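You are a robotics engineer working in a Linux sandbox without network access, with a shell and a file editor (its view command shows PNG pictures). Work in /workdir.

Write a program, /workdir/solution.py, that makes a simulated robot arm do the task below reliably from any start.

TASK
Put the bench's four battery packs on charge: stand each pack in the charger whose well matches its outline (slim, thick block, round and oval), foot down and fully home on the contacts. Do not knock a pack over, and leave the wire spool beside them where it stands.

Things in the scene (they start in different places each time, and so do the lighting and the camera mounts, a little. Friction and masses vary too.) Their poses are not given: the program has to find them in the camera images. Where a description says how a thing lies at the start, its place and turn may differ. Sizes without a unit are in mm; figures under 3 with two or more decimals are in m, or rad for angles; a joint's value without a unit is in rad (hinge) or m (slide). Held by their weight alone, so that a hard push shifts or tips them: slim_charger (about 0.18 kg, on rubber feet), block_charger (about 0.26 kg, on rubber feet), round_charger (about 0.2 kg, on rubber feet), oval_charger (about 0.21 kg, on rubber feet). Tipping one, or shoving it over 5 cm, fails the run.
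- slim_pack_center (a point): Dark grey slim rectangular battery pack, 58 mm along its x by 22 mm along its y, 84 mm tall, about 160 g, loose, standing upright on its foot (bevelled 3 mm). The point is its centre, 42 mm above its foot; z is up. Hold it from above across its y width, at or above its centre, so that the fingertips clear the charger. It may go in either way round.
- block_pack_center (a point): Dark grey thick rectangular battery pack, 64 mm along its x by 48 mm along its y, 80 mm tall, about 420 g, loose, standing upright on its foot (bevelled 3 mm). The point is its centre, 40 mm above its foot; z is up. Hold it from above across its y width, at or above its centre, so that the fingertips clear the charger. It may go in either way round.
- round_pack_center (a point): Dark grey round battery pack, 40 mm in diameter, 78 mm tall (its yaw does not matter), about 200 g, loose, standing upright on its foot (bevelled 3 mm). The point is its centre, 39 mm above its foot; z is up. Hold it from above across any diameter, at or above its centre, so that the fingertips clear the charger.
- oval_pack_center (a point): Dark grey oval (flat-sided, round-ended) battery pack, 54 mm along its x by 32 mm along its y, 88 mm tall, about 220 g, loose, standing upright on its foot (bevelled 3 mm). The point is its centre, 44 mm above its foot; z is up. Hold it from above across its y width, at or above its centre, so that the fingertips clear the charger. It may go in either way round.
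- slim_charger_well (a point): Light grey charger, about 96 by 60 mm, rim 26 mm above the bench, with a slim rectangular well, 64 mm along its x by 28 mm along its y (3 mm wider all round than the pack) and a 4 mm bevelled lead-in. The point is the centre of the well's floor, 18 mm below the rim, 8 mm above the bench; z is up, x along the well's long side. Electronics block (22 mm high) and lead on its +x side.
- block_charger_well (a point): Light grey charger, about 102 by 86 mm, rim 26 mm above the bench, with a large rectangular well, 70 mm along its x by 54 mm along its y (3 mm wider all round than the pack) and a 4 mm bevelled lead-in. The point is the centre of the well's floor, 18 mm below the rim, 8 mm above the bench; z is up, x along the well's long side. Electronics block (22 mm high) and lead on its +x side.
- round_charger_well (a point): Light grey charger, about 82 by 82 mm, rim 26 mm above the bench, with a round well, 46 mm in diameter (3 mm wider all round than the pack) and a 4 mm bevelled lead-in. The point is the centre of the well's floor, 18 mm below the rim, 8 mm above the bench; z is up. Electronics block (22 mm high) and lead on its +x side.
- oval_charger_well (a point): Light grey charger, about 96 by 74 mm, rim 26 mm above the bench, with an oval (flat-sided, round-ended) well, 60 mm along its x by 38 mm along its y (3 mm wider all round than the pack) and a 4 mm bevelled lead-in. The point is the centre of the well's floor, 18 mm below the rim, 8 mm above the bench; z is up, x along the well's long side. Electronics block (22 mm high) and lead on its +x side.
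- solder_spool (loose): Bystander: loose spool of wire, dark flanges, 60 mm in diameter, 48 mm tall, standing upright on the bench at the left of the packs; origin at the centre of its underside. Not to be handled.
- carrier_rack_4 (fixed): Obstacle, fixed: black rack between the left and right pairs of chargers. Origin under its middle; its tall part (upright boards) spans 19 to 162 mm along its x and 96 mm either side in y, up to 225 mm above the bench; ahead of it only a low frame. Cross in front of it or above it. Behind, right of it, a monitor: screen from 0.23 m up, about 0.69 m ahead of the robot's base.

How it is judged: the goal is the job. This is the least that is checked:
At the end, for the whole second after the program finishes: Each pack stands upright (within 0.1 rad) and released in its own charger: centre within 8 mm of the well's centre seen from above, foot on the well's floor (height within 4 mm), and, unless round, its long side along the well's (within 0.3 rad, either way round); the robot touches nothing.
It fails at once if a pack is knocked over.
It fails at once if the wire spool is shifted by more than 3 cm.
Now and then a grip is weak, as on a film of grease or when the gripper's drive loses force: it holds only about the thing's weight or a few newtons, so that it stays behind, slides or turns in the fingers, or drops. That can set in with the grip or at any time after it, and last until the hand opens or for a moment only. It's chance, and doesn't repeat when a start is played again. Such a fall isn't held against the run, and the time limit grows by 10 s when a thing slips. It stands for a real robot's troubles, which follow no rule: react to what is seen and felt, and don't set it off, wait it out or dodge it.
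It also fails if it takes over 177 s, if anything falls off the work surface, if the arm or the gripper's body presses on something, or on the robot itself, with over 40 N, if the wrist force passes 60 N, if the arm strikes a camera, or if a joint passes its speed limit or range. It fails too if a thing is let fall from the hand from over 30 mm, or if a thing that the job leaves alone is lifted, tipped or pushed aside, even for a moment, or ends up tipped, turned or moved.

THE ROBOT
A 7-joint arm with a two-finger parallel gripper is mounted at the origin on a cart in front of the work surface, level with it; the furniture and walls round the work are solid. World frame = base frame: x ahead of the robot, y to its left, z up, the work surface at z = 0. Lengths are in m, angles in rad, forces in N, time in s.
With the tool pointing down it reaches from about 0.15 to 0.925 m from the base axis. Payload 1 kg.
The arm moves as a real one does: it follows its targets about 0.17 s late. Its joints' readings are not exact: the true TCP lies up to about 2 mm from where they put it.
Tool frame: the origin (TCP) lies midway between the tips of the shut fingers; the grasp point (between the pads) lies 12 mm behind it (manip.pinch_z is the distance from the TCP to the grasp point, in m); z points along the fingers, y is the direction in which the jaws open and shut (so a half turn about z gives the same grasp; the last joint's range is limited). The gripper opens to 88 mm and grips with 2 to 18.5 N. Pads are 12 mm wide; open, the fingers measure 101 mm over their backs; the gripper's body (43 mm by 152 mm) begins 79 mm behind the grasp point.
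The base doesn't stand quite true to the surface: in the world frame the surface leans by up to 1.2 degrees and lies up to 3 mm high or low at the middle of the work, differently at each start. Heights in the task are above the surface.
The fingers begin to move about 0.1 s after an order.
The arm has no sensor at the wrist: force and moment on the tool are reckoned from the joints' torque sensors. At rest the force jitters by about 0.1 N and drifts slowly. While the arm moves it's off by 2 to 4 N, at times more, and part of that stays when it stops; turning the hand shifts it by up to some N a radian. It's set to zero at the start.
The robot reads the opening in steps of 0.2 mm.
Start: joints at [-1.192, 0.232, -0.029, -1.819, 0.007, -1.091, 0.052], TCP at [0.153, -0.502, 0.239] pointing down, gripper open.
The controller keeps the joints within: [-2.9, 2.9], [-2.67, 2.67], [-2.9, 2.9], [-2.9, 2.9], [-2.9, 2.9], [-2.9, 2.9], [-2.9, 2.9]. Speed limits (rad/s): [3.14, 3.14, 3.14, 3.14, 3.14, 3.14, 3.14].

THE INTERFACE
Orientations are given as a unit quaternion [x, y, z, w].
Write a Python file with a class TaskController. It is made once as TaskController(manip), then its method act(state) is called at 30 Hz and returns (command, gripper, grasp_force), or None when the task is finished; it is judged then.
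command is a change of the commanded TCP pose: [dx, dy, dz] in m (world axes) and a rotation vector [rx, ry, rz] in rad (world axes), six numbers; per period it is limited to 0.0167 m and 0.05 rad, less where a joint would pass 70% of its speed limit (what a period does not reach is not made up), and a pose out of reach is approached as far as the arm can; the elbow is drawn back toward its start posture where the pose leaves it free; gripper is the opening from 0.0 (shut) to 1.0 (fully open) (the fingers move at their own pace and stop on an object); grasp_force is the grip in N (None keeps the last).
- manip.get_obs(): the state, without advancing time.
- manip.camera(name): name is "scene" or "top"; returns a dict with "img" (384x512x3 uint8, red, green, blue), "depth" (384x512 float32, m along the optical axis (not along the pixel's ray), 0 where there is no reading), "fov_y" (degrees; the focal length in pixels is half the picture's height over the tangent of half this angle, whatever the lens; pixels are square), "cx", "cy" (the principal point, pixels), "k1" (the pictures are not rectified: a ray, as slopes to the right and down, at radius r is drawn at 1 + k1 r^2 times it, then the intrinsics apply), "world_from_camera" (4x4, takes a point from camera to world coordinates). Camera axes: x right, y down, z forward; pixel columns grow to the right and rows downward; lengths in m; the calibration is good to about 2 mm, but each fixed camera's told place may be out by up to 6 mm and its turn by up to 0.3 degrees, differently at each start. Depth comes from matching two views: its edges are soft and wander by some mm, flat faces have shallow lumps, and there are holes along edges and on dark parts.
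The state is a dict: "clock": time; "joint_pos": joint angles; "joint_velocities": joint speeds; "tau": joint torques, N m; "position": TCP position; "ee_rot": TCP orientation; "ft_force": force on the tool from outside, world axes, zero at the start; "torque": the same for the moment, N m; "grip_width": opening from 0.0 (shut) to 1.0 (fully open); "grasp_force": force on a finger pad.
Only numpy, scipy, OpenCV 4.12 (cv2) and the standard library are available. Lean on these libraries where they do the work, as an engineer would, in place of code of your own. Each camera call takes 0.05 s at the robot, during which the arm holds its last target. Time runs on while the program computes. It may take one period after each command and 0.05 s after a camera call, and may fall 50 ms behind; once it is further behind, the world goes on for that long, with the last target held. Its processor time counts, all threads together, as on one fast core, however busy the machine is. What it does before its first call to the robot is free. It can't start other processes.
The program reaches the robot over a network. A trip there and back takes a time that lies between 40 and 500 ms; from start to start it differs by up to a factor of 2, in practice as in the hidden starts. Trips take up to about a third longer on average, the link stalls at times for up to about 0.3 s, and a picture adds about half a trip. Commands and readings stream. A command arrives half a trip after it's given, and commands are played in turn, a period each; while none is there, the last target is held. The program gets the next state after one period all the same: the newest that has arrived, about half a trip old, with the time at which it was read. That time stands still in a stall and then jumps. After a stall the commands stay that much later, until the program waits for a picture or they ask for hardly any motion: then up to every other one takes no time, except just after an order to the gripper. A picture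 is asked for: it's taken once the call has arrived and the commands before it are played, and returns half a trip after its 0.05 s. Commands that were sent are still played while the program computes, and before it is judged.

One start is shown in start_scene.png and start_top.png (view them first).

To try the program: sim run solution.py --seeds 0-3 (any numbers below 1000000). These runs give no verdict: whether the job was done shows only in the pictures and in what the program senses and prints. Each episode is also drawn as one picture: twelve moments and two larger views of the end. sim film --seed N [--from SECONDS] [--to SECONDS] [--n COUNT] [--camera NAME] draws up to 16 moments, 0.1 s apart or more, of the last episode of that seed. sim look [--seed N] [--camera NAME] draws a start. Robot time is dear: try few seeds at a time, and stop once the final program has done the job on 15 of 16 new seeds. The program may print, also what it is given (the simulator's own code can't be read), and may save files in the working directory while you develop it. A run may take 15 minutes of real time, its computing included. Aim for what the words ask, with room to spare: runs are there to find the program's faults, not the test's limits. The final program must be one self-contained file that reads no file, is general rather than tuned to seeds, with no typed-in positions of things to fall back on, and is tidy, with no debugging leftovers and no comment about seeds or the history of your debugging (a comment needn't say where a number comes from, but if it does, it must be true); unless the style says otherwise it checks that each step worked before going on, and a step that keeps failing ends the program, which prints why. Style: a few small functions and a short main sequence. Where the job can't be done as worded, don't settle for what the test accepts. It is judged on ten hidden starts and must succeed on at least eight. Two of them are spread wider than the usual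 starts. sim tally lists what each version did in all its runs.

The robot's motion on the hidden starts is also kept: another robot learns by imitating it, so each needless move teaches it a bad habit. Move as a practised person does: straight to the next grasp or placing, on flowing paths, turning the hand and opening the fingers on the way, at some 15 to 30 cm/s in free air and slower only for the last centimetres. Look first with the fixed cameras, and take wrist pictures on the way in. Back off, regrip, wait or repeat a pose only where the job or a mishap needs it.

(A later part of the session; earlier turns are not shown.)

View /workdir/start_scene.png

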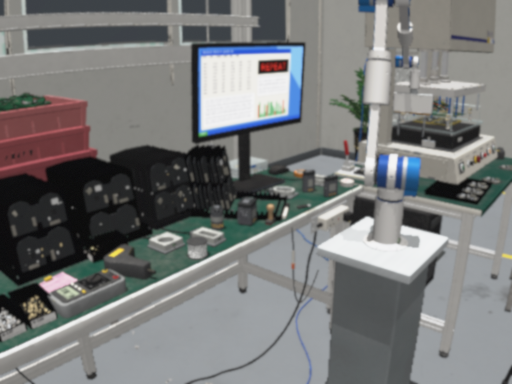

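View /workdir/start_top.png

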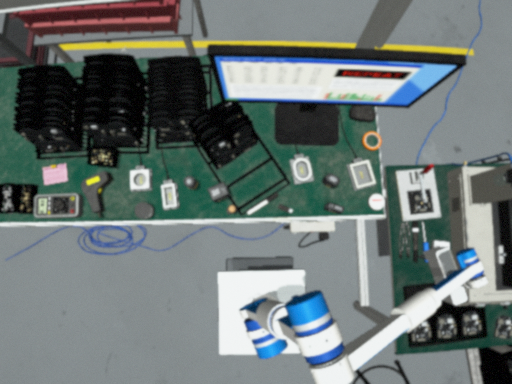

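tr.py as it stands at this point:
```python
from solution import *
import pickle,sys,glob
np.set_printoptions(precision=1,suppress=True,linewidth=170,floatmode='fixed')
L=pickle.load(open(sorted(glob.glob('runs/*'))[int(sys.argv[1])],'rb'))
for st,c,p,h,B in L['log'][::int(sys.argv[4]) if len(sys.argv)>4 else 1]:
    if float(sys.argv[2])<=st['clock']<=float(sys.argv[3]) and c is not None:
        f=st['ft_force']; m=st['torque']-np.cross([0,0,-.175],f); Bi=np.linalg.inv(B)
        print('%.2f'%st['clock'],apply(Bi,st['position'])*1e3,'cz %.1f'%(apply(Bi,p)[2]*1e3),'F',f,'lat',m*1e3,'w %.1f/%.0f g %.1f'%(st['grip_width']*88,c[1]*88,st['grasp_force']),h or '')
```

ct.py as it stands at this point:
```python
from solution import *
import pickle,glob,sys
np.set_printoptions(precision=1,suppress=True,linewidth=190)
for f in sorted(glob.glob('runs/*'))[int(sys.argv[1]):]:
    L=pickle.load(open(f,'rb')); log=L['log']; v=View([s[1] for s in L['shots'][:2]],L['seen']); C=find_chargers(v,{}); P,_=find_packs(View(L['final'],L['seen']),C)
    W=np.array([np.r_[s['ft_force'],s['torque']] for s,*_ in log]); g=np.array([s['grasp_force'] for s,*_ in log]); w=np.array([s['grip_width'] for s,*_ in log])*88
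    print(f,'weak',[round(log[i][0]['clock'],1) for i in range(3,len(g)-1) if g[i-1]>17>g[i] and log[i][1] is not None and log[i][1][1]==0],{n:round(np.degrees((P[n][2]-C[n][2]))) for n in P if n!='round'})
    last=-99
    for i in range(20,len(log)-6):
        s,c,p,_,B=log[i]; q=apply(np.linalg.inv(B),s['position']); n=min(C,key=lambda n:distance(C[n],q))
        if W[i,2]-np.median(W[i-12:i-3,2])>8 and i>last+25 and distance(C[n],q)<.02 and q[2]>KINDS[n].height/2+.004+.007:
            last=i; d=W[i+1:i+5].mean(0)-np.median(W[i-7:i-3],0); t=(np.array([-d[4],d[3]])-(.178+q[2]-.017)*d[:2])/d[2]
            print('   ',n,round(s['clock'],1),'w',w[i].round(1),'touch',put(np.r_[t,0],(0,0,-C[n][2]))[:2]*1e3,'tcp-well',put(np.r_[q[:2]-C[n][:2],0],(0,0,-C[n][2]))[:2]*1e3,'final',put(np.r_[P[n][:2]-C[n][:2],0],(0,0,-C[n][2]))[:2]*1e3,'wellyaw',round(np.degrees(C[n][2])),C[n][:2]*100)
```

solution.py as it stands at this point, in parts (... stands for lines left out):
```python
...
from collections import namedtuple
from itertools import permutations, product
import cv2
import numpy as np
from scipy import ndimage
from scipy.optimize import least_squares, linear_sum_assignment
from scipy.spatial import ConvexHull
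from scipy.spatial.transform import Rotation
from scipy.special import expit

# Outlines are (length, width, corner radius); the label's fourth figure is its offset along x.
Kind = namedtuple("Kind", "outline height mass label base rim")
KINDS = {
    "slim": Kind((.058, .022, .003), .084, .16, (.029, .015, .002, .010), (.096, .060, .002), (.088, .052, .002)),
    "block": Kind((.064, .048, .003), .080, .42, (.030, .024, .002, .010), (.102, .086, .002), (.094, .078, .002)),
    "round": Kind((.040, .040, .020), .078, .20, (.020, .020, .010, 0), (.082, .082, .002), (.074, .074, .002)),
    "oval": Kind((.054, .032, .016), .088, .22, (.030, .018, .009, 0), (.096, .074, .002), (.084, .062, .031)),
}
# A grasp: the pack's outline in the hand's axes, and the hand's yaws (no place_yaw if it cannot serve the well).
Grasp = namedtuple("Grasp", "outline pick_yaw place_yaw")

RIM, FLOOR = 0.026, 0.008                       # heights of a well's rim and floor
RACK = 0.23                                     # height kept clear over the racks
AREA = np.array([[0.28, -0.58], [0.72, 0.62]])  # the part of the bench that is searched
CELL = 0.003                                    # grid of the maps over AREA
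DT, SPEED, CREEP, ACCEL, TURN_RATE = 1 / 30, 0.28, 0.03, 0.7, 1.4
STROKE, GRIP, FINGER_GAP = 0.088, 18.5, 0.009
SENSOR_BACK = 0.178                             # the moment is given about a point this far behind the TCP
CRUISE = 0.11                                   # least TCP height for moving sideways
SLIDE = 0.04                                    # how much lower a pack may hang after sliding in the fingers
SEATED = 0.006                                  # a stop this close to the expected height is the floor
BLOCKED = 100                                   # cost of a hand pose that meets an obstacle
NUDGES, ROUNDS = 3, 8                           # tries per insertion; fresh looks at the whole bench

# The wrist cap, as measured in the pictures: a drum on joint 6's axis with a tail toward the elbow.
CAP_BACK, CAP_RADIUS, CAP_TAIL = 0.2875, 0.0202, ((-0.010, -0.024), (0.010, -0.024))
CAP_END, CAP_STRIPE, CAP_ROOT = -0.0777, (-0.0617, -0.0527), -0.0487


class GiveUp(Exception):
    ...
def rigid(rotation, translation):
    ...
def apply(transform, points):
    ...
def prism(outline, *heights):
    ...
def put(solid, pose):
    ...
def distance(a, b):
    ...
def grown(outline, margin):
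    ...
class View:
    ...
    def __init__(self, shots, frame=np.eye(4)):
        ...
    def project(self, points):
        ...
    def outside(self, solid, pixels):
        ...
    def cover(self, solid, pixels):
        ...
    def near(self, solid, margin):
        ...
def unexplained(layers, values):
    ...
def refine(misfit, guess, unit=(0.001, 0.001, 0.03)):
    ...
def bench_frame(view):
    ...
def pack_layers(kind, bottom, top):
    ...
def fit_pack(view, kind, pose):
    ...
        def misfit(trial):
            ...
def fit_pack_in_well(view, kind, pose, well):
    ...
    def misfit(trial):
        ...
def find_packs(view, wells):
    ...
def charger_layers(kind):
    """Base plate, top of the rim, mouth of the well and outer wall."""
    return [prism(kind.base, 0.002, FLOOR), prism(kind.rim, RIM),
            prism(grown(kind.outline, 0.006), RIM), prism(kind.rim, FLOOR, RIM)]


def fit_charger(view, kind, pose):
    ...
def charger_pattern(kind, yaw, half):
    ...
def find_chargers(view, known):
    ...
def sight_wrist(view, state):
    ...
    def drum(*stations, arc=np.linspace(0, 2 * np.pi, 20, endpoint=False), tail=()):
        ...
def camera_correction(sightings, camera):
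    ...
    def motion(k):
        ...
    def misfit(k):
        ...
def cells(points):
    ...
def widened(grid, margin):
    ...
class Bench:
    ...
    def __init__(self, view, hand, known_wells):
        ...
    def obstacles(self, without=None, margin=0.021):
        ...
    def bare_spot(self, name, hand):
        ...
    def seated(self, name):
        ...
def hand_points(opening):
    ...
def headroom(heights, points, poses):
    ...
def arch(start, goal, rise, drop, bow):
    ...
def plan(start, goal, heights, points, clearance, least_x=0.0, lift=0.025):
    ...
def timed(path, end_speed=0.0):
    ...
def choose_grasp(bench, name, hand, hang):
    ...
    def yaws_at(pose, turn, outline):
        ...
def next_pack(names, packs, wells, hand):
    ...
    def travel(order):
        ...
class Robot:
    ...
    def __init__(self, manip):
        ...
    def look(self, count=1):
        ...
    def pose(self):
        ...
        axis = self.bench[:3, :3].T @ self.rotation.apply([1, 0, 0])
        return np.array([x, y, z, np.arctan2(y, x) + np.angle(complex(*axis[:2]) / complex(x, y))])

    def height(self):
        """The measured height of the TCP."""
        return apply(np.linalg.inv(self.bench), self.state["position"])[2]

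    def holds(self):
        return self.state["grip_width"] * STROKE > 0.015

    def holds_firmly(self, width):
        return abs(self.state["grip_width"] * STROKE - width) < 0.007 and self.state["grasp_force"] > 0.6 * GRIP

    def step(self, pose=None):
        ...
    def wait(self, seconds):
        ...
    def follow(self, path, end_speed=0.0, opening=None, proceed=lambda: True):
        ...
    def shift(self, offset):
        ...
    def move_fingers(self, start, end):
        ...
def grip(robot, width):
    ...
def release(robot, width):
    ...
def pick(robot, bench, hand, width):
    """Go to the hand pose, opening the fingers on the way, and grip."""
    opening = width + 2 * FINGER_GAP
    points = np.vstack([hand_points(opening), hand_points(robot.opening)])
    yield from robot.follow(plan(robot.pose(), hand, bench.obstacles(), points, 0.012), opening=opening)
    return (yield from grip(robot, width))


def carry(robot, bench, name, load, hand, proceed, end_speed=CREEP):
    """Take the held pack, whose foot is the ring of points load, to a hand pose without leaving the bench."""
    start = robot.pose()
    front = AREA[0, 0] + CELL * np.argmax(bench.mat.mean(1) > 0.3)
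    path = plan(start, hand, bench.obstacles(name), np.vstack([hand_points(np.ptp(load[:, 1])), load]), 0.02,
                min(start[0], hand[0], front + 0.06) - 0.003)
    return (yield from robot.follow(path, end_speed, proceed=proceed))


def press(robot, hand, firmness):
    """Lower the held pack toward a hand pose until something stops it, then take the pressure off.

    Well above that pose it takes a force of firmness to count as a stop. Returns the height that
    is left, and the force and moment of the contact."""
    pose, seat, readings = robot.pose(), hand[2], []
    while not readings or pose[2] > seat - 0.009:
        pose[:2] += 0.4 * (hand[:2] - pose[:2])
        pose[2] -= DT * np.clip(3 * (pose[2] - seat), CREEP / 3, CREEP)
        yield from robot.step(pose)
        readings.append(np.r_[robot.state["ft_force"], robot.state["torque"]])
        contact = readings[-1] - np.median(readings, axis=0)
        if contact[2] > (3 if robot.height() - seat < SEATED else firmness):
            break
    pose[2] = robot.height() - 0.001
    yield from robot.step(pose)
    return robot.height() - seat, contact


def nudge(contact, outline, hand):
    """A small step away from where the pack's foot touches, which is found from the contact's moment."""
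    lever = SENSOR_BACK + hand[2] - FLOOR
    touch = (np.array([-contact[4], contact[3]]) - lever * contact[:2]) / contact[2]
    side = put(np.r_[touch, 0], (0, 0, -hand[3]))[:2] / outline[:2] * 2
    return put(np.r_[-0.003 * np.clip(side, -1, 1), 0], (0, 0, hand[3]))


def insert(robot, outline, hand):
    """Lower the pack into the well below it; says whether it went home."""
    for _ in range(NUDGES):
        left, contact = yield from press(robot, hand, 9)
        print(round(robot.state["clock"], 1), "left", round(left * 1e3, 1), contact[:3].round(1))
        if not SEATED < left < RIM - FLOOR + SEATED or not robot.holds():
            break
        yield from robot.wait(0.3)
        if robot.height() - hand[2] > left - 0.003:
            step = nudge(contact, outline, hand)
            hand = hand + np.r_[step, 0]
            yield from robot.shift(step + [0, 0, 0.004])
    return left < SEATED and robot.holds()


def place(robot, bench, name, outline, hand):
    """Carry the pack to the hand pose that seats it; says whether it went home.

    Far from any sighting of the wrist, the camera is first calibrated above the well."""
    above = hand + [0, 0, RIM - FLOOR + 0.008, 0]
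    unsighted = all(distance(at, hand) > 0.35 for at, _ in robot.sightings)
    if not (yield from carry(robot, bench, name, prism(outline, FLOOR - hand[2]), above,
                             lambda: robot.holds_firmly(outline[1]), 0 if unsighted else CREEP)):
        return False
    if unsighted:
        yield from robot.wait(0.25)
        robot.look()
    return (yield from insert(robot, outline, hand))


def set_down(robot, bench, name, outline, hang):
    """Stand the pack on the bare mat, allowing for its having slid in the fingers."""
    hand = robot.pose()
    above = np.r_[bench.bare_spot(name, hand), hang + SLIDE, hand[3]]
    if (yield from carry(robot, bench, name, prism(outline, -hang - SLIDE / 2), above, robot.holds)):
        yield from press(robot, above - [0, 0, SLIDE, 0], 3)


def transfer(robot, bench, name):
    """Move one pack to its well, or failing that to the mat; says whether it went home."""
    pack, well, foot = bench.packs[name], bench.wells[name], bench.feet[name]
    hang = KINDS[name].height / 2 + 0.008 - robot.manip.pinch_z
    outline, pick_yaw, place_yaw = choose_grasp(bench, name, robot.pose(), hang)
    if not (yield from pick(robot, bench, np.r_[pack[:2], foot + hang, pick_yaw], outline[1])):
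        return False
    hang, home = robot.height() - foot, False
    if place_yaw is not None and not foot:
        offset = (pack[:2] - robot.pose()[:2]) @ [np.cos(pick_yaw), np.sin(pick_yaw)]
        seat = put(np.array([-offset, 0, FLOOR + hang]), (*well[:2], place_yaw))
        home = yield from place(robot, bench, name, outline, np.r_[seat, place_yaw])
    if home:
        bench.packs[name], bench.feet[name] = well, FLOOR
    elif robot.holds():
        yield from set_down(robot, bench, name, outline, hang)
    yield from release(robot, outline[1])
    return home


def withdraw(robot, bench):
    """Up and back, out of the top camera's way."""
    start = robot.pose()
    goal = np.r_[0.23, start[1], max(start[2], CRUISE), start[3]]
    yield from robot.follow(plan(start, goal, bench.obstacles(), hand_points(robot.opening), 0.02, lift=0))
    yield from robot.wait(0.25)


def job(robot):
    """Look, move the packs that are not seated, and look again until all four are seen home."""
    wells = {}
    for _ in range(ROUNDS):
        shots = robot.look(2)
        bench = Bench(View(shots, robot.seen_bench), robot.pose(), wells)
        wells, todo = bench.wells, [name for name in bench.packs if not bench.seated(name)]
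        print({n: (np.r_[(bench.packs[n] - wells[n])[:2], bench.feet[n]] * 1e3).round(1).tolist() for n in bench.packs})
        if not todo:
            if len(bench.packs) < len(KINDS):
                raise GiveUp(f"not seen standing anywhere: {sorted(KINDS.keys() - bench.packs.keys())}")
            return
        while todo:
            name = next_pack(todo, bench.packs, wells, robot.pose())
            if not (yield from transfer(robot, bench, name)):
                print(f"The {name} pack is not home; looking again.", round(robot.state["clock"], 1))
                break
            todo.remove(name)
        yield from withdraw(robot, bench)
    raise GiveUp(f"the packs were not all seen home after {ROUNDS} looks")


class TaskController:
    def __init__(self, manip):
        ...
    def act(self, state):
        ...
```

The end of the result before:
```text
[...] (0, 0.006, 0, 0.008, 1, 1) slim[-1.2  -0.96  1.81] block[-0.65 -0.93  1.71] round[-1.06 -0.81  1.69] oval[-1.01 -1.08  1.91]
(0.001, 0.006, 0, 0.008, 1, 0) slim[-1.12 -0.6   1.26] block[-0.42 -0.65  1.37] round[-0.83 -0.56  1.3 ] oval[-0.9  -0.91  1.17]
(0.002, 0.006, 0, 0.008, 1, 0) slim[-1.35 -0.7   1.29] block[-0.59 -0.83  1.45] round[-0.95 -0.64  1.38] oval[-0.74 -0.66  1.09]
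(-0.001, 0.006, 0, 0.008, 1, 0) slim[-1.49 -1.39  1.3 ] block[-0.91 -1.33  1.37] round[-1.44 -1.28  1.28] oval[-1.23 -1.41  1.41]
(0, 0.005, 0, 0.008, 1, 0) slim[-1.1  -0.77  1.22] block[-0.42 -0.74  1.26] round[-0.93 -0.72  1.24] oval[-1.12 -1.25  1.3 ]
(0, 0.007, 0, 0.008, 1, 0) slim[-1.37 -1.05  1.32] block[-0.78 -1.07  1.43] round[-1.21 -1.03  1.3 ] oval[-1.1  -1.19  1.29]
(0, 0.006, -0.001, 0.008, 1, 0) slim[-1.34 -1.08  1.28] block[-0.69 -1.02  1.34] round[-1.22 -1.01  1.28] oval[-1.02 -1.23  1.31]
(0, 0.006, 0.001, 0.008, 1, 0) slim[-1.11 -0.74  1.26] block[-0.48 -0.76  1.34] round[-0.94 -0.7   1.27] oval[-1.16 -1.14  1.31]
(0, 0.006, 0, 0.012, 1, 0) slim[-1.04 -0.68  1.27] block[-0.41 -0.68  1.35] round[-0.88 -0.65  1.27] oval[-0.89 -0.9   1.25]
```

```bash
cd /workdir; python3 - <<'E'
s=open('solution.py').read()
def sub(a,b):
    global s
    assert s.count(a)==1,a
    s=s.replace(a,b)
def between(a,b,new):
    global s
    i=s.index(a); j=s.index(b,i) if b else len(s)
    s=s[:i]+new+s[j:]
sub("(.084, .062, .031)","(.088, .066, .033)")
sub("""    return [prism(kind.base, 0.002, FLOOR), prism(kind.rim, RIM),
            prism(grown(kind.outline, 0.006), RIM), prism(kind.rim, FLOOR, RIM)]""","""    return [prism(kind.base, 0.002, 0.011), prism(kind.rim, RIM),
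            prism(grown(kind.outline, 0.005), RIM), prism(kind.rim, 0.011, RIM)]""")
sub("> 0.6 * GRIP","> 0.85 * GRIP")
sub("NUDGES, ROUNDS = 3, 8                           # tries per insertion; fresh looks at the whole bench","TRIES, ROUNDS = 3, 8                            # tries per grip or insertion; looks at the whole bench")
between("def grip(","def carry(",'''def reach(robot, bench, hand, width):
    """Go to the hand pose, opening the fingers on the way to fit a pack of that width."""
    opening = width + 2 * FINGER_GAP
    points = np.vstack([hand_points(opening), hand_points(robot.opening)])
    yield from robot.follow(plan(robot.pose(), hand, bench.obstacles(), points, 0.012), opening=opening)


def grip(robot, width):
    """Close on the pack, calibrating the camera at this spot meanwhile; says whether the hold is firm."""
    yield from robot.wait(0.1)
    yield from robot.move_fingers(robot.opening, width - 0.004)
    robot.opening = 0
    yield from robot.step()
    robot.look()
    for _ in range(20):
        if robot.holds_firmly(width):
            return True
        yield from robot.step()
    return False


def release(robot, width):
    yield from robot.move_fingers(width, width + 2 * FINGER_GAP)


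''')
between("def insert(","def place(",'''def insert(robot, outline, hand):
    """Lower the pack into the well below it, easing it off the lead-in if it sticks; says whether it went home."""
    left, contact = yield from press(robot, hand, 9)
    for _ in range(TRIES - 1):
        if not (SEATED < left < RIM - FLOOR + SEATED and robot.holds()):
            break
        yield from robot.wait(0.2)
        if robot.height() - hand[2] > left - 0.002:
            step = nudge(contact, outline, hand)
            hand = hand + np.r_[step, 0]
            yield from robot.shift(step + [0, 0, 0.004])
        left, contact = yield from press(robot, hand, 9)
    return left < SEATED and robot.holds()


''')
between("def transfer(","def withdraw(",'''def transfer(robot, bench, name):
    """Move one pack to its well, or failing that to the mat; says whether it went home.

    If the grip weakens just as the pack is lifted, it is put straight back and gripped again."""
    pack, well, foot = bench.packs[name], bench.wells[name], bench.feet[name]
    hang = KINDS[name].height / 2 + 0.008 - robot.manip.pinch_z
    outline, pick_yaw, place_yaw = choose_grasp(bench, name, robot.pose(), hang)
    grasp, width, home = np.r_[pack[:2], foot + hang, pick_yaw], outline[1], False
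    yield from reach(robot, bench, grasp, width)
    for _ in range(TRIES):
        if (yield from grip(robot, width)):
            lifted_from, hang = robot.pose(), robot.height() - foot
            if place_yaw is not None and not foot:
                offset = (pack[:2] - lifted_from[:2]) @ [np.cos(pick_yaw), np.sin(pick_yaw)]
                seat = put(np.array([-offset, 0, FLOOR + hang]), (*well[:2], place_yaw))
                home = yield from place(robot, bench, name, outline, np.r_[seat, place_yaw])
            if home or not robot.holds():
                break
            if place_yaw is None or foot or np.linalg.norm((robot.pose() - lifted_from)[:3]) > SLIDE:
                yield from set_down(robot, bench, name, outline, hang)
                break
            yield from press(robot, lifted_from, 3)
        if not robot.holds():
            break
        yield from release(robot, width)
        yield from robot.shift((grasp - robot.pose())[:3])
    yield from release(robot, width)
    if home:
        bench.packs[name], bench.feet[name] = well, FLOOR
    return home


''')
sub("""        print({n: (np.r_[(bench.packs[n] - wells[n])[:2], bench.feet[n]] * 1e3).round(1).tolist() for n in bench.packs})
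""","")
sub(''', round(robot.state["clock"], 1))''',")")
open('solution.py','w').write(s)
E
cat >> hook.py <<'E'
_press=press
def press(robot,hand,f):
    r=yield from _press(robot,hand,f); print(round(robot.state['clock'],1),'press',f,'left',round(r[0]*1e3,1),r[1][:3].round(1)); return r
_B=Bench
class Bench(_B):
    def __init__(s,*a):
        super().__init__(*a); print({n:(np.r_[(s.packs[n]-s.wells[n])[:2],s.feet[n]]*1e3).round(1).tolist() for n in s.packs})
E
cat > inject.py <<'E'
_place=place; _n=[0]
def place(robot,bench,name,outline,hand):
    _n[0]+=1; k=_n[0]; print('place',k,name)
    off={1:[.005,0],2:[0,-.0055],3:[-.012,.003]}.get(k,[0,0])
    real=robot.holds_firmly; t0=robot.state['clock']
    if k in(4,5): robot.holds_firmly=lambda w: real(w) and robot.state['clock']<t0+(.12 if k==4 else .9)
    r=yield from _place(robot,bench,name,outline,hand+np.r_[off,0,0])
    robot.holds_firmly=real
    return r
E
cat solution.py hook.py inject.py > dev2.py; sim run dev2.py --seeds 104,105 | grep -v -E "printed"
```

```text
seed 104: ran (48.02 s, 1.95 s of it while the program computed)
  peaks (forces smoothed over 0.04 s; joint_speed as a share of its limit): {'wrist_N': 20.5, 'joint_speed': 0.44}
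    {'slim': [-142.0, 643.5, 0.0], 'block': [-13.4, -664.6, 0.0], 'round': [-70.6, -198.1, 0.0], 'oval': [-95.3, 103.0, 0.0]}
    place 1 round
    7.4 press 9 left 0.5 [-2.3  0.   3.6]
    place 2 block
    14.8 press 9 left 13.0 [-3.5 -2.9 10.4]
    15.8 press 9 left 12.1 [-3.9 -2.2 11. ]
    17.1 press 9 left 0.4 [-0.2 -1.2  4. ]
    place 3 oval
    21.9 press 9 left 17.1 [ 0.8 -1.8 10.4]
    22.8 press 9 left 13.7 [-1.2 -2.2  9.5]
    24.2 press 9 left 5.7 [ 1.6 -1.9  3.6]
    place 4 slim
    28.4 press 3 left 1.0 [-1.5 -0.5  7.5]
    place 5 slim
    33.1 press 3 left -0.1 [-0.1  0.3  4.8]
    The slim pack is not home; looking again.
    {'slim': [-122.1, 561.2, 0.0], 'block': [0.0, -2.7, 8.0], 'round': [3.2, 1.3, 8.0]}
    place 6 slim
    42.7 press 9 left 0.2 [0.2 0.9 5. ]
    {'slim': [-1.3, 0.2, 8.0], 'block': [0.0, -2.7, 8.0], 'round': [3.1, 1.3, 8.6]}
    Stopped: not seen standing anywhere: ['oval']
    end 45.1
seed 105: ran (88.67 s, 3.69 s of it while the program computed)
  peaks (forces smoothed over 0.04 s; joint_speed as a share of its limit): {'wrist_N': 34.51, 'joint_speed': 0.55}
    {'slim': [-96.2, -127.1, 0.0], 'block': [77.3, -252.8, 0.0], 'round': [-122.5, -592.0, 0.0], 'oval': [-73.7, 436.4, 0.0]}
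    place 1 slim
    6.2 press 9 left 16.4 [-2.7  1.2 11. ]
    7.3 press 9 left 15.4 [-4.4  1.8 13. ]
    8.5 press 9 left 9.5 [-4.4  2.4 12. ]
    12.0 press 3 left 0.0 [0.3 1.1 3.8]
    The slim pack is not home; looking again.
    {'slim': [8.5, 69.5, 0.0], 'block': [77.4, -252.8, 0.0], 'round': [-122.6, -592.0, 0.0], 'oval': [-73.6, 436.4, 0.0]}
    place 2 oval
    22.4 press 9 left 15.3 [-2.   3.  11.3]
    23.7 press 9 left 11.3 [-3.5  1.3  9.4]
    24.9 press 9 left 11.1 [-2.4  4.5 10.1]
    28.5 press 3 left 1.4 [-1.8  0.6  4.9]
    The oval pack is not home; looking again.
    {'slim': [8.7, 69.5, 0.0], 'block': [77.3, -253.0, 0.0], 'round': [-122.5, -591.9, 0.0], 'oval': [1.0, 75.0, 0.0]}
    place 3 slim
    37.0 press 9 left 17.9 [-0.4  1.5  9.7]
    37.8 press 9 left 13.5 [0.4 1.5 9.8]
    38.6 press 9 left 10.8 [-0.7  2.   9.1]
    41.6 press 3 left 4.6 [-0.5  0.5  3.3]
    The slim pack is not home; looking again.
    {'slim': [-107.7, 45.4, 0.0], 'block': [77.3, -252.9, 0.0], 'round': [-122.6, -592.0, 0.0], 'oval': [1.0, 74.9, 0.0]}
    place 4 slim
    48.7 press 3 left 1.1 [-1.5 -0.5  6.7]
    place 5 slim
    53.9 press 3 left -0.6 [-0.8 -0.3  4.1]
    The slim pack is not home; looking again.
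    {'slim': [6.2, 69.6, 0.0], 'block': [77.3, -252.9, 0.0], 'round': [-122.7, -592.0, 0.0], 'oval': [1.0, 74.8, 0.0]}
    place 6 slim
    63.0 press 9 left 0.6 [-1.6  1.   4.8]
    place 7 oval
    68.3 press 9 left 0.6 [-1.4  0.9  4.9]
    place 8 round
    76.7 press 9 left -2.1 [-0.4 -0.5  3.1]
    place 9 block
    83.8 press 9 left 0.9 [-0.8 -0.9  4.8]
    {'slim': [0.3, -0.5, 8.0], 'block': [-0.9, -2.8, 8.0], 'round': [-1.9, -1.7, 8.3], 'oval': [-0.1, 0.2, 8.0]}
    end 85.8
seed 104 drawn, picture: /workdir/pics/film_59_104.png
seed 105 drawn, picture: /workdir/pics/film_59_105.png
2 run
```

```bash
cd /workdir; ls runs | tail -2; ix(){ echo $(( $(ls runs | grep -n $1 | tail -1 | cut -d: -f1) - 1 )); }; python3 tr.py $(ix 265219) 21.4 24.8 2 | cut -c1-110; echo; python3 tr.py $(ix 276810) 5.8 8.8 2 | cut -c1-110; python3 ct.py 19
```

View /workdir/pics/film_59_104.png

```text
r019_265219.pkl
r020_276810.pkl
21.45 [473.8 267.5  79.5] cz 65.6 F [-0.9  0.9 -1.7] lat [-219.2  -84.6 -126.4] w 32.0/0 g 18.3 
21.52 [473.7 267.4  77.1] cz 63.6 F [-1.1  0.9 -2.3] lat [-164.1 -174.8 -122.1] w 32.0/0 g 18.3 
21.57 [474.0 267.5  75.9] cz 61.6 F [-0.9  0.8 -1.6] lat [-177.6 -122.4 -110.9] w 32.0/0 g 18.3 
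21.65 [474.3 267.7  74.2] cz 59.6 F [-0.3  0.9 -1.6] lat [-172.7  -33.7  -85.4] w 32.0/0 g 18.3 
21.71 [474.3 267.7  72.5] cz 57.7 F [-0.6  0.7 -1.7] lat [-147.1  -64.9  -80.1] w 32.0/0 g 18.3 
21.78 [474.1 267.7  70.1] cz 56.2 F [-0.4  0.4 -1.8] lat [-108.6  -43.9  -63.2] w 32.0/0 g 18.3 
21.85 [473.9 267.9  67.9] cz 54.9 F [-0.2 -0.4  1.8] lat [-21.1 -56.4  13.9] w 32.0/0 g 18.3 
21.92 [475.1 267.5  67.1] cz 66.1 F [ 0.2 -0.9  8.8] lat [-58.4 308.4  36.4] w 32.0/0 g 18.4 
21.98 [476.4 267.0  66.3] cz 66.1 F [ 0.9 -1.3 11.3] lat [-201.7  260.2  -23.6] w 31.8/0 g 18.4 
22.05 [478.0 266.6  65.3] cz 66.1 F [ 1.2 -2.1 12.2] lat [-142.8  115.7  -48.1] w 31.8/0 g 18.5 
22.12 [479.5 266.3  64.3] cz 66.1 F [ 2.3 -2.3 12.7] lat [-130.5   67.7  -45.4] w 31.8/0 g 18.5 
22.18 [480.7 266.2  63.4] cz 64.1 F [ 3.3 -2.8 13.8] lat [-135.0  129.3  -23.2] w 31.8/0 g 18.5 
22.23 [481.8 266.0  62.6] cz 62.1 F [ 4.5 -2.9 14.1] lat [-89.2 162.7   0.4] w 31.8/0 g 18.5 
22.30 [481.3 266.0  63.1] cz 60.1 F [ 4.5 -0.3  4.5] lat [-249.6 -111.0 -129.0] w 31.8/0 g 18.5 
22.38 [477.4 265.9  63.7] cz 58.2 F [0.9 1.2 0.4] lat [-263.7   -9.5 -144.4] w 31.8/0 g 18.5 
22.44 [475.1 265.8  64.2] cz 56.5 F [ 0.1  1.5 -0.6] lat [-316.4  -18.0 -152.4] w 31.8/0 g 18.5 
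22.52 [473.9 266.1  64.5] cz 55.2 F [ 0.5  1.1 -0.2] lat [-320.2   79.0 -119.6] w 31.8/0 g 18.5 
22.57 [473.7 266.4  64.4] cz 54.2 F [0.8 0.8 0.1] lat [-352.5   61.0 -125.2] w 31.8/0 g 18.5 
22.65 [473.8 266.5  64.2] cz 53.3 F [ 0.6 -1.3  3.3] lat [-328.0  152.9  -51.4] w 31.8/0 g 18.5 
22.71 [474.3 266.5  63.7] cz 62.7 F [-0.6 -2.4 10.3] lat [-392.2  377.4  -37.7] w 31.8/0 g 18.5 
22.78 [475.7 266.3  62.9] cz 62.7 F [ 0.7 -3.3 11.5] lat [-294.8  249.9  -30.2] w 31.8/0 g 18.5 
22.84 [476.8 266.1  62.1] cz 62.7 F [ 1.5 -3.3 12.8] lat [-283.6  146.2  -54.0] w 31.8/0 g 18.5 
22.92 [478.1 265.9  61.2] cz 62.7 F [ 2.3 -3.9 13.5] lat [-249.0  121.7  -41.4] w 31.8/0 g 18.5 
22.98 [479.1 265.8  60.5] cz 60.7 F [ 3.0 -3.4 14.1] lat [-345.7  118.2  -88.3] w 31.8/0 g 18.5 
23.05 [479.8 265.6  59.9] cz 58.7 F [ 3.6 -2.7 13.2] lat [-367.5  173.4 -116.7] w 31.8/0 g 18.5 
23.12 [479.0 265.7  60.6] cz 57.0 F [ 4.3 -0.8  2.0] lat [-251.1  -29.8 -124.4] w 31.8/0 g 18.5 
23.18 [476.0 266.4  61.0] cz 55.6 F [ 1.5  0.5 -0.7] lat [-177.4    7.3  -79.9] w 31.8/0 g 18.5 
23.25 [474.5 266.8  61.3] cz 54.5 F [ 1.4  0.7 -0.8] lat [-244.5    0.4 -101.1] w 31.8/0 g 18.5 
23.32 [473.8 267.1  61.5] cz 53.6 F [ 1.3  0.4 -0.4] lat [-251.8    4.0 -105.4] w 31.8/0 g 18.5 
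23.38 [473.7 267.2  61.5] cz 52.8 F [ 1.7 -0.1 -0.1] lat [-276.5    0.2  -87.7] w 31.8/0 g 18.5 
23.45 [473.9 267.2  61.2] cz 52.1 F [ 1.0 -1.0  3.1] lat [-278.7   -4.3  -89.4] w 31.8/0 g 18.5 
23.50 [474.3 267.2  60.8] cz 51.5 F [ 0.6 -2.2  7.7] lat [-284.5  174.4  -41.7] w 31.8/0 g 18.5 
23.57 [475.2 267.1  60.0] cz 50.8 F [ 0.8 -2.3  9.2] lat [-312.7  116.3  -91.2] w 31.8/0 g 18.5 
23.65 [476.3 266.8  59.2] cz 50.1 F [ 2.3 -3.1 10.2] lat [-180.3  170.0  -25.8] w 31.8/0 g 18.5 
23.72 [477.1 266.7  58.6] cz 49.5 F [ 2.9 -3.1 11.4] lat [-208.7  155.2  -25.7] w 31.8/0 g 18.5 
23.78 [477.7 266.6  58.1] cz 48.8 F [ 3.3 -3.3 12.3] lat [-222.3  212.4  -15.2] w 31.8/0 g 18.5 
23.84 [478.3 266.5  57.6] cz 48.1 F [ 3.2 -3.6 12.7] lat [-192.4  133.2  -33.8] w 31.8/0 g 18.5 
23.91 [478.8 266.4  57.1] cz 47.5 F [ 3.8 -3.6 13.3] lat [-214.0  201.5  -27.7] w 31.8/0 g 18.5 
23.98 [479.4 266.3  56.6] cz 46.8 F [ 4.3 -3.8 13.8] lat [-203.8  231.8  -19.5] w 31.8/0 g 18.5 
24.03 [479.7 266.2  56.3] cz 46.1 F [ 4.4 -4.0 13.7] lat [-150.6  187.8  -17.0] w 31.8/0 g 18.5 
24.12 [480.3 266.1  55.8] cz 45.5 F [ 4.5 -4.3 14.1] lat [-119.2  121.2  -16.2] w 31.8/0 g 18.5 
24.18 [480.7 266.1  55.4] cz 54.5 F [ 4.5 -4.4 14.3] lat [-90.5  67.7 -19.6] w 31.8/35 g 18.5 
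24.23 [481.0 266.0  55.0] cz 54.5 F [ 5.1 -4.8 14.5] lat [-42.4 132.3  24.3] w 31.8/40 g 18.5 
24.32 [481.6 265.9  54.4] cz 54.5 F [ 5.6 -5.1 15.0] lat [-23.6 152.7  38.4] w 31.8/45 g 18.5 
24.38 [482.0 265.8  53.9] cz 54.5 F [ 6.3 -5.0 15.6] lat [-57.7 235.4  48.8] w 31.8/50 g 18.5 
24.45 [482.4 265.7  53.4] cz 57.0 F [ 6.7 -4.5 15.9] lat [-160.6  255.9   -6.4] w 31.8/50 g 18.5 
24.52 [482.3 265.7  53.5] cz 60.8 F [ 7.6 -3.7 11.4] lat [-146.3  207.7  -16.8] w 31.8/50 g 18.5 
24.57 [478.8 266.3  53.7] cz 68.4 F [0.7 0.8 0.9] lat [-180.3  210.7  -20.5] w 32.8/50 g 0.0 
24.64 [474.1 267.1  52.8] cz 79.2 F [0.7 0.6 0.7] lat [-162.4  218.9   14.2] w 36.8/50 g 0.0 
24.72 [472.4 267.7  52.8] cz 93.0 F [0.9 0.2 0.4] lat [-60.2 181.8  44.1] w 42.2/50 g 0.0 
24.78 [472.0 267.8  53.3] cz 107.5 F [0.8 0.0 0.3] lat [-27.7 170.2  44.5] w 47.3/50 g 0.0 

5.80 [ 546.9 -191.7   75.2] cz 59.2 F [-2.3 -0.7 -1.2] lat [ 183.0 -765.9 -354.7] w 21.9/0 g 18.4 
5.89 [ 546.6 -191.7   71.3] cz 57.2 F [-2.2 -1.4 -0.7] lat [ 329.0 -829.3 -474.9] w 21.9/0 g 18.4 
5.94 [ 546.5 -191.8   69.5] cz 55.2 F [-2.7 -1.4 -1.0] lat [ 377.4 -860.9 -502.1] w 21.9/0 g 18.4 
6.02 [ 546.5 -191.7   67.0] cz 53.5 F [-2.9 -1.1 -1.6] lat [ 335.9 -814.6 -482.7] w 21.9/0 g 18.4 
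6.09 [ 546.4 -191.6   64.6] cz 52.1 F [-2.7 -0.7 -1.5] lat [ 210.8 -769.4 -370.6] w 21.9/0 g 18.4 
6.13 [ 546.4 -191.6   63.4] cz 51.0 F [-3.6 -0.9  4.2] lat [ 282.5 -762.6 -403.1] w 21.9/0 g 18.4 
6.22 [ 546.3 -191.9   62.7] cz 62.0 F [-7.1  1.3 14.2] lat [ 371.7 -700.5 -281.4] w 21.9/0 g 18.4 
6.29 [ 546.2 -192.0   62.2] cz 62.0 F [-10.6   2.4  21.4] lat [ 559.5 -674.9 -287.5] w 21.9/0 g 18.5 
6.36 [ 546.1 -192.3   61.6] cz 62.0 F [-13.8   3.1  26.8] lat [ 647.7 -772.8 -287.9] w 21.9/0 g 18.5 
6.41 [ 546.0 -192.6   61.2] cz 62.3 F [-14.6   3.7  29.9] lat [ 623.9 -614.7 -247.8] w 21.9/0 g 18.6 
6.47 [ 545.7 -192.9   60.6] cz 64.7 F [-14.8   3.3  28.9] lat [ 673.9 -662.1 -290.6] w 21.9/0 g 18.5 
6.55 [ 545.7 -192.6   61.1] cz 66.0 F [-8.3  0.4 12.3] lat [ 558.6 -531.6 -409.6] w 21.9/0 g 18.4 
6.60 [ 545.5 -192.5   61.4] cz 64.0 F [-5.6 -1.1  7.8] lat [ 561.7 -491.8 -475.5] w 21.9/0 g 18.3 
6.68 [ 545.4 -192.3   61.9] cz 62.0 F [-4.0 -2.0  5.0] lat [ 619.6 -467.4 -529.6] w 21.9/0 g 18.3 
6.75 [ 545.3 -192.3   62.1] cz 60.0 F [-3.0 -2.2  3.1] lat [ 538.4 -426.8 -507.2] w 21.9/0 g 18.3 
6.81 [ 545.3 -192.0   62.4] cz 58.0 F [-1.0 -3.3 -0.9] lat [ 568.4 -277.1 -507.9] w 21.9/0 g 18.3 
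6.88 [ 545.1 -190.0   63.3] cz 56.0 F [-1.8 -1.7 -1.8] lat [ 531.2 -421.9 -504.8] w 21.9/0 g 18.3 
6.95 [ 545.5 -189.0   63.9] cz 54.1 F [-2.0 -1.4 -1.9] lat [ 500.2 -464.3 -480.1] w 21.9/0 g 18.3 
7.01 [ 545.5 -188.7   63.9] cz 52.6 F [-2.2 -1.3 -2.3] lat [ 494.3 -408.2 -459.0] w 21.9/0 g 18.3 
7.08 [ 546.2 -189.0   63.6] cz 51.4 F [-2.5 -1.4 -1.8] lat [ 442.9 -619.1 -494.3] w 21.9/0 g 18.3 
7.16 [ 546.4 -189.3   62.2] cz 50.4 F [-4.6 -1.0  5.5] lat [ 565.8 -794.1 -535.0] w 21.9/0 g 18.3 
7.20 [ 546.3 -189.4   61.8] cz 60.8 F [-6.9  0.3 12.1] lat [ 663.0 -856.3 -517.1] w 21.9/0 g 18.4 
7.28 [ 546.3 -189.6   61.5] cz 60.8 F [-10.7   1.9  20.5] lat [ 762.4 -948.5 -493.4] w 21.9/0 g 18.5 
7.35 [ 546.3 -189.7   61.2] cz 60.8 F [-13.4   2.9  26.9] lat [  866.4 -1012.5  -490.1] w 21.9/0 g 18.6 
7.41 [ 546.3 -189.9   61.0] cz 60.8 F [-14.9   3.5  29.9] lat [ 832.4 -898.9 -420.9] w 22.1/0 g 18.6 
7.48 [ 546.0 -190.2   60.3] cz 61.7 F [-16.0   3.5  32.1] lat [ 940.6 -921.1 -467.9] w 22.1/0 g 18.6 
7.56 [ 545.9 -190.0   60.4] cz 63.9 F [-11.3   1.9  19.1] lat [ 771.6 -891.2 -483.0] w 22.1/0 g 18.5 
7.62 [ 545.8 -189.8   60.9] cz 64.8 F [-6.8 -0.2  9.8] lat [ 578.0 -818.4 -513.8] w 22.1/0 g 18.3 
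7.67 [ 545.6 -189.6   61.2] cz 62.8 F [-4.5 -0.8  6.0] lat [ 466.5 -716.7 -455.0] w 22.1/0 g 18.2 
7.76 [ 545.6 -189.6   61.4] cz 60.8 F [-3.1 -1.5  2.9] lat [ 470.2 -693.7 -509.4] w 22.1/0 g 18.2 
7.82 [ 545.6 -189.6   61.4] cz 58.8 F [-2.2 -1.8  1.4] lat [ 474.0 -738.6 -542.0] w 22.1/0 g 18.2 
7.89 [ 544.6 -189.4   62.0] cz 56.8 F [-2.8 -1.5 -1.6] lat [ 502.5 -724.0 -559.1] w 22.1/0 g 18.2 
7.94 [ 544.0 -189.6   62.8] cz 54.9 F [-2.3 -1.5 -1.5] lat [ 435.8 -645.8 -497.9] w 22.1/0 g 18.2 
8.03 [ 543.3 -190.2   63.5] cz 53.2 F [-2.6 -1.6 -1.5] lat [ 468.9 -739.8 -546.3] w 22.1/0 g 18.2 
8.08 [ 543.0 -190.4   63.2] cz 51.9 F [-3.1 -1.0 -1.6] lat [ 296.7 -840.4 -461.4] w 22.1/0 g 18.2 
8.16 [ 543.1 -190.5   62.4] cz 50.8 F [-2.9 -1.1 -1.3] lat [ 326.9 -825.9 -469.4] w 22.1/0 g 18.2 
8.20 [ 543.1 -190.5   61.4] cz 49.9 F [-2.8 -1.1 -1.1] lat [ 301.0 -886.1 -469.3] w 22.1/0 g 18.2 
8.28 [ 542.9 -190.5   58.7] cz 49.2 F [-2.1 -0.9 -1.2] lat [ 228.3 -685.7 -368.5] w 22.1/0 g 18.2 
8.32 [ 542.8 -190.4   57.4] cz 48.6 F [-3.0 -1.5 -1.0] lat [ 392.0 -959.2 -559.6] w 22.1/0 g 18.2 
8.42 [ 542.4 -190.7   55.8] cz 54.8 F [-7.2  1.1 10.8] lat [  342.2 -1017.6  -343.9] w 22.1/0 g 18.3 
8.49 [ 542.4 -190.8   55.6] cz 57.2 F [-9.4  2.0 15.1] lat [ 402.7 -993.8 -320.7] w 22.1/0 g 18.4 
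8.56 [ 542.3 -190.8   55.4] cz 60.9 F [-10.4   2.7  17.7] lat [ 437.0 -868.7 -221.6] w 22.1/0 g 18.5 
8.62 [ 541.9 -190.8   54.9] cz 68.1 F [-11.5   3.1  18.4] lat [ 420.1 -791.7 -219.6] w 22.1/0 g 18.5 
8.68 [ 541.1 -190.8   54.0] cz 78.4 F [-12.3   2.9  18.9] lat [ 492.7 -796.2 -250.2] w 22.1/0 g 18.5 
8.76 [ 540.9 -190.7   53.9] cz 91.7 F [-9.4  1.9 13.3] lat [ 471.3 -802.4 -299.5] w 22.1/0 g 18.4 
runs/r019_265219.pkl weak [] {'slim': -4, 'block': 0}
    block 14.8 w 47.8 touch [ 14.5 -17.2] tcp-well [ 0.7 -5.8] final [-0.  -2.7] wellyaw 0 [53.5 45.5]
    block 15.7 w 47.8 touch [ 26.3 -35.8] tcp-well [-0.3 -5.2] final [-0.  -2.7] wellyaw 0 [53.5 45.5]
Traceback (most recent call last):
  File "/workdir/ct.py", line 13, in <module>
    print('   ',n,round(s['clock'],1),'w',w[i].round(1),'touch',put(np.r_[t,0],(0,0,-C[n][2]))[:2]*1e3,'tcp-well',put(np.r_[q[:2]-C[n][:2],0],(0,0,-C[n][2]))[:2]*1e3,'final',put(np.r_[P[n][:2]-C[n][:2],0],(0,0,-C[n][2]))[:2]*1e3,'wellyaw',round(np.degrees(C[n][2])),C[n][:2]*100)
                                                                                                                                                                                        ~^^^
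KeyError: 'oval'
```

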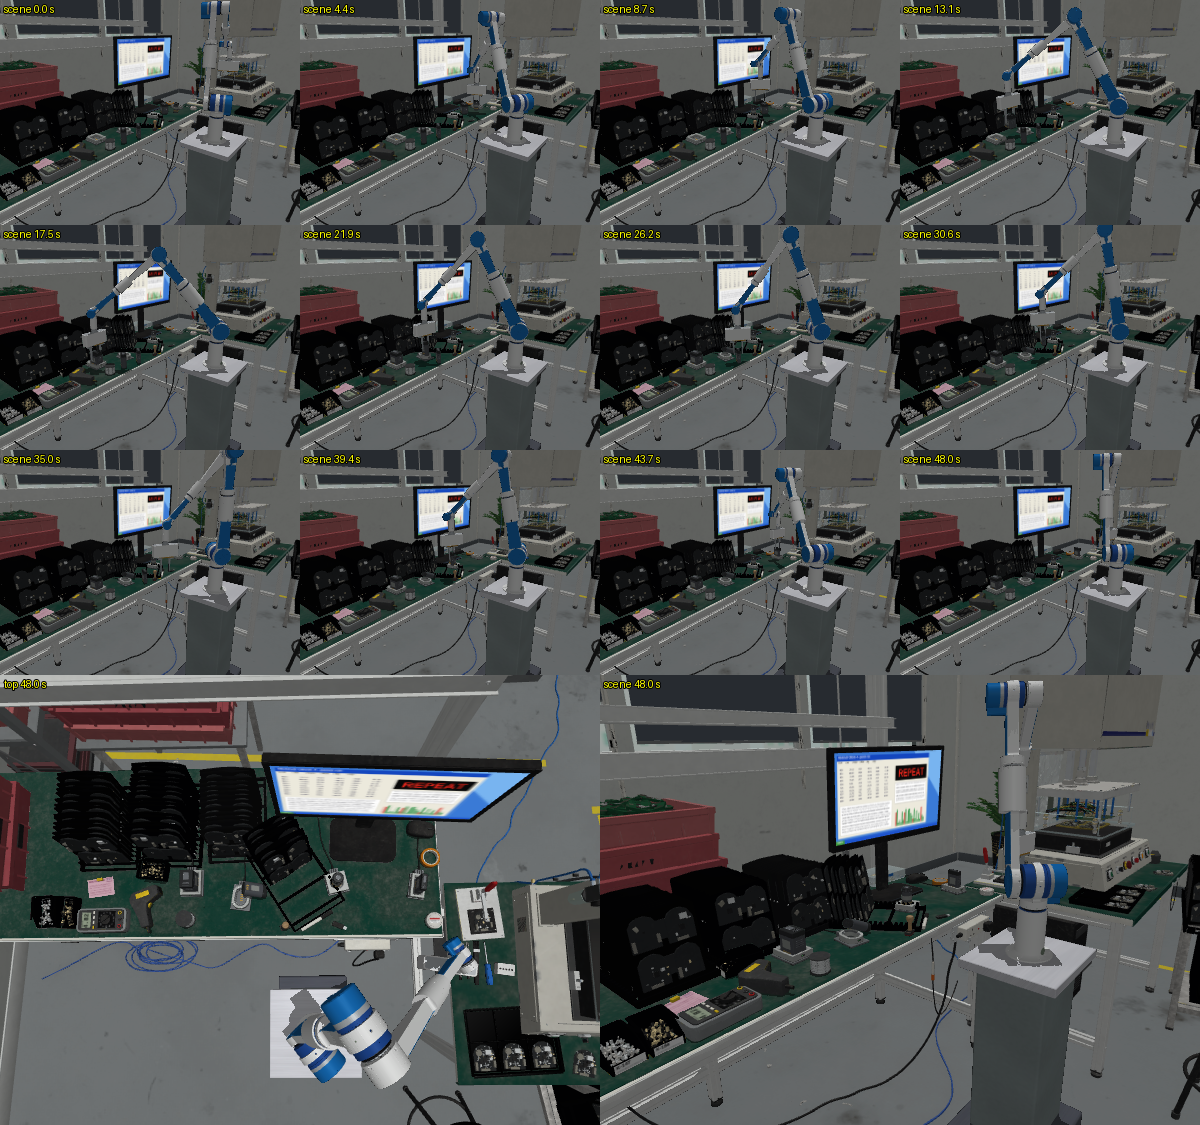

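```bash
cd /workdir; python3 - <<'E'
s=open('solution.py').read()
def sub(a,b):
    global s
    assert s.count(a)==1,a
    s=s.replace(a,b)
def between(a,b,new):
    global s
    i=s.index(a); j=s.index(b,i) if b else len(s)
    s=s[:i]+new+s[j:]
between("def press(","def nudge(",'''def press(robot, hand, firmness):
    """Lower the held pack toward a hand pose until something stops it, then take the pressure off.

    Well above that pose it takes a force of firmness to count as a stop. Returns the height that
    is left, and the last force and moment felt before the contact."""
    pose, lifts, untouched = robot.pose(), [], robot.wrench()
    while not lifts or pose[2] > hand[2] - 0.009:
        pose[:2] += 0.4 * (hand[:2] - pose[:2])
        pose[2] -= DT * np.clip(3 * (pose[2] - hand[2]), CREEP / 3, CREEP)
        yield from robot.step(pose)
        lifts.append(robot.wrench()[2])
        push = lifts[-1] - np.median(lifts[:15])
        if push < 1.5:
            untouched = robot.wrench()
        elif push > (3 if robot.height() - hand[2] < SEATED else firmness):
            break
    pose[2] = robot.height() - 0.001
    yield from robot.step(pose)
    return robot.height() - hand[2], untouched


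''')
between("def insert(","def place(",'''def insert(robot, outline, hand):
    """Lower the pack into the well below it, easing it off the lead-in if it sticks; says whether it went home."""
    left, untouched = yield from press(robot, hand, 9)
    for _ in range(TRIES - 1):
        if not (SEATED < left < RIM - FLOOR + SEATED and robot.holds()):
            break
        felt = []
        for _ in range(4):
            felt.append(robot.wrench() - untouched)
            yield from robot.step()
        step = nudge(max(felt, key=lambda wrench: wrench[2]), outline, hand)
        hand = hand + np.r_[step, 0]
        yield from robot.shift(step + [0, 0, 0.004])
        yield from robot.wait(0.2)
        left, untouched = yield from press(robot, hand, 9)
    return left < SEATED and robot.holds()


''')
sub("lever * contact[:2]) / contact[2]","lever * contact[:2]) / max(contact[2], 9)")
sub("    def holds(self):",'''    def wrench(self):
        return np.r_[self.state["ft_force"], self.state["torque"]]

    def holds(self):''')
open('solution.py','w').write(s)
E
sed -i 's/if k in(4,5)/if False/; s/3:\[-.012,.003\]/3:[-.012,.003],4:[-.004,.003]/' inject.py
cat >> hook.py <<'E'
_nudge=nudge
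def nudge(c,o,h):
    r=_nudge(c,o,h); print('  nudge',(r[:2]*1e3).round(1),'Fz',c[2].round(1)); return r
E
sed -i "s/,r\[1\]\[:3\].round(1))/)/" hook.py
cat solution.py hook.py inject.py > dev2.py; sim run dev2.py --seeds 104,105 | grep -v -E "printed"
```

```text
seed 104: ran (48.12 s, 1.37 s of it while the program computed)
  peaks (forces smoothed over 0.04 s; joint_speed as a share of its limit): {'wrist_N': 21.14, 'joint_speed': 0.45}
    {'slim': [-142.0, 643.5, 0.0], 'block': [-13.4, -664.6, 0.0], 'round': [-70.6, -198.1, 0.0], 'oval': [-95.3, 103.0, 0.0]}
    place 1 round
    7.5 press 9 left 0.4
    place 2 block
    14.9 press 9 left 11.5
      nudge [-1.1  1.7] Fz 10.1
    17.0 press 9 left -3.7
    place 3 oval
    21.5 press 9 left 22.0
      nudge [ 1.7 -3.3] Fz 11.4
    22.8 press 9 left 18.6
      nudge [ 0.6 -1.7] Fz 12.2
    23.9 press 9 left 15.9
    26.6 press 3 left 7.2
    The oval pack is not home; looking again.
    {'slim': [-142.0, 643.4, 0.0], 'block': [-3.3, -2.4, 8.0], 'round': [3.0, 1.4, 8.3], 'oval': [-78.0, -71.8, 0.0]}
    place 4 oval
    34.3 press 9 left 8.1
      nudge [ 1.  -2.6] Fz 11.0
    35.8 press 9 left 1.6
    place 5 slim
    43.3 press 9 left 0.6
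    {'slim': [-1.2, 0.4, 8.0], 'block': [-3.3, -2.4, 8.0], 'round': [2.9, 1.5, 8.0], 'oval': [-3.5, 0.8, 8.0]}
    end 45.6
seed 105: ran (65.51 s, 2.12 s of it while the program computed)
  peaks (forces smoothed over 0.04 s; joint_speed as a share of its limit): {'wrist_N': 33.3, 'joint_speed': 0.55}
    {'slim': [-96.2, -127.1, 0.0], 'block': [77.3, -252.8, 0.0], 'round': [-122.5, -592.0, 0.0], 'oval': [-73.7, 436.4, 0.0]}
    place 1 slim
    6.2 press 9 left 16.4
      nudge [-1.1 -1.5] Fz 25.7
    7.4 press 9 left 15.4
      nudge [-2.1 -1.2] Fz 25.4
    8.6 press 9 left 11.9
    12.3 press 3 left -1.7
    The slim pack is not home; looking again.
    {'slim': [6.7, 69.5, 0.0], 'block': [77.3, -253.0, 0.0], 'round': [-122.5, -592.0, 0.0], 'oval': [-73.6, 436.4, 0.0]}
    place 2 oval
    22.6 press 9 left 15.3
      nudge [-0.1  3. ] Fz 17.0
    24.1 press 9 left 10.0
      nudge [0.9 2.4] Fz 16.3
    25.9 press 9 left 1.8
    place 3 slim
    30.9 press 9 left 17.7
      nudge [ 3.2 -2.8] Fz 11.3
    32.2 press 9 left 13.4
      nudge [2.9 2.2] Fz 11.4
    33.4 press 9 left 10.1
    36.4 press 3 left 4.5
    The slim pack is not home; looking again.
    {'slim': [3.4, -74.7, 0.0], 'block': [77.3, -252.9, 0.0], 'round': [-122.6, -592.0, 0.0], 'oval': [-3.8, 0.2, 8.5]}
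    place 4 slim
    45.6 press 9 left 0.1
    place 5 round
    53.5 press 9 left -1.1
    place 6 block
    60.6 press 9 left 0.9
    {'slim': [-2.2, 0.8, 8.0], 'block': [-0.8, -2.5, 8.3], 'round': [-1.4, -0.9, 8.0], 'oval': [-3.7, 0.2, 8.2]}
    end 62.7
seed 104 drawn, picture: /workdir/pics/film_61_104.png
seed 105 drawn, picture: /workdir/pics/film_61_105.png
2 run
```

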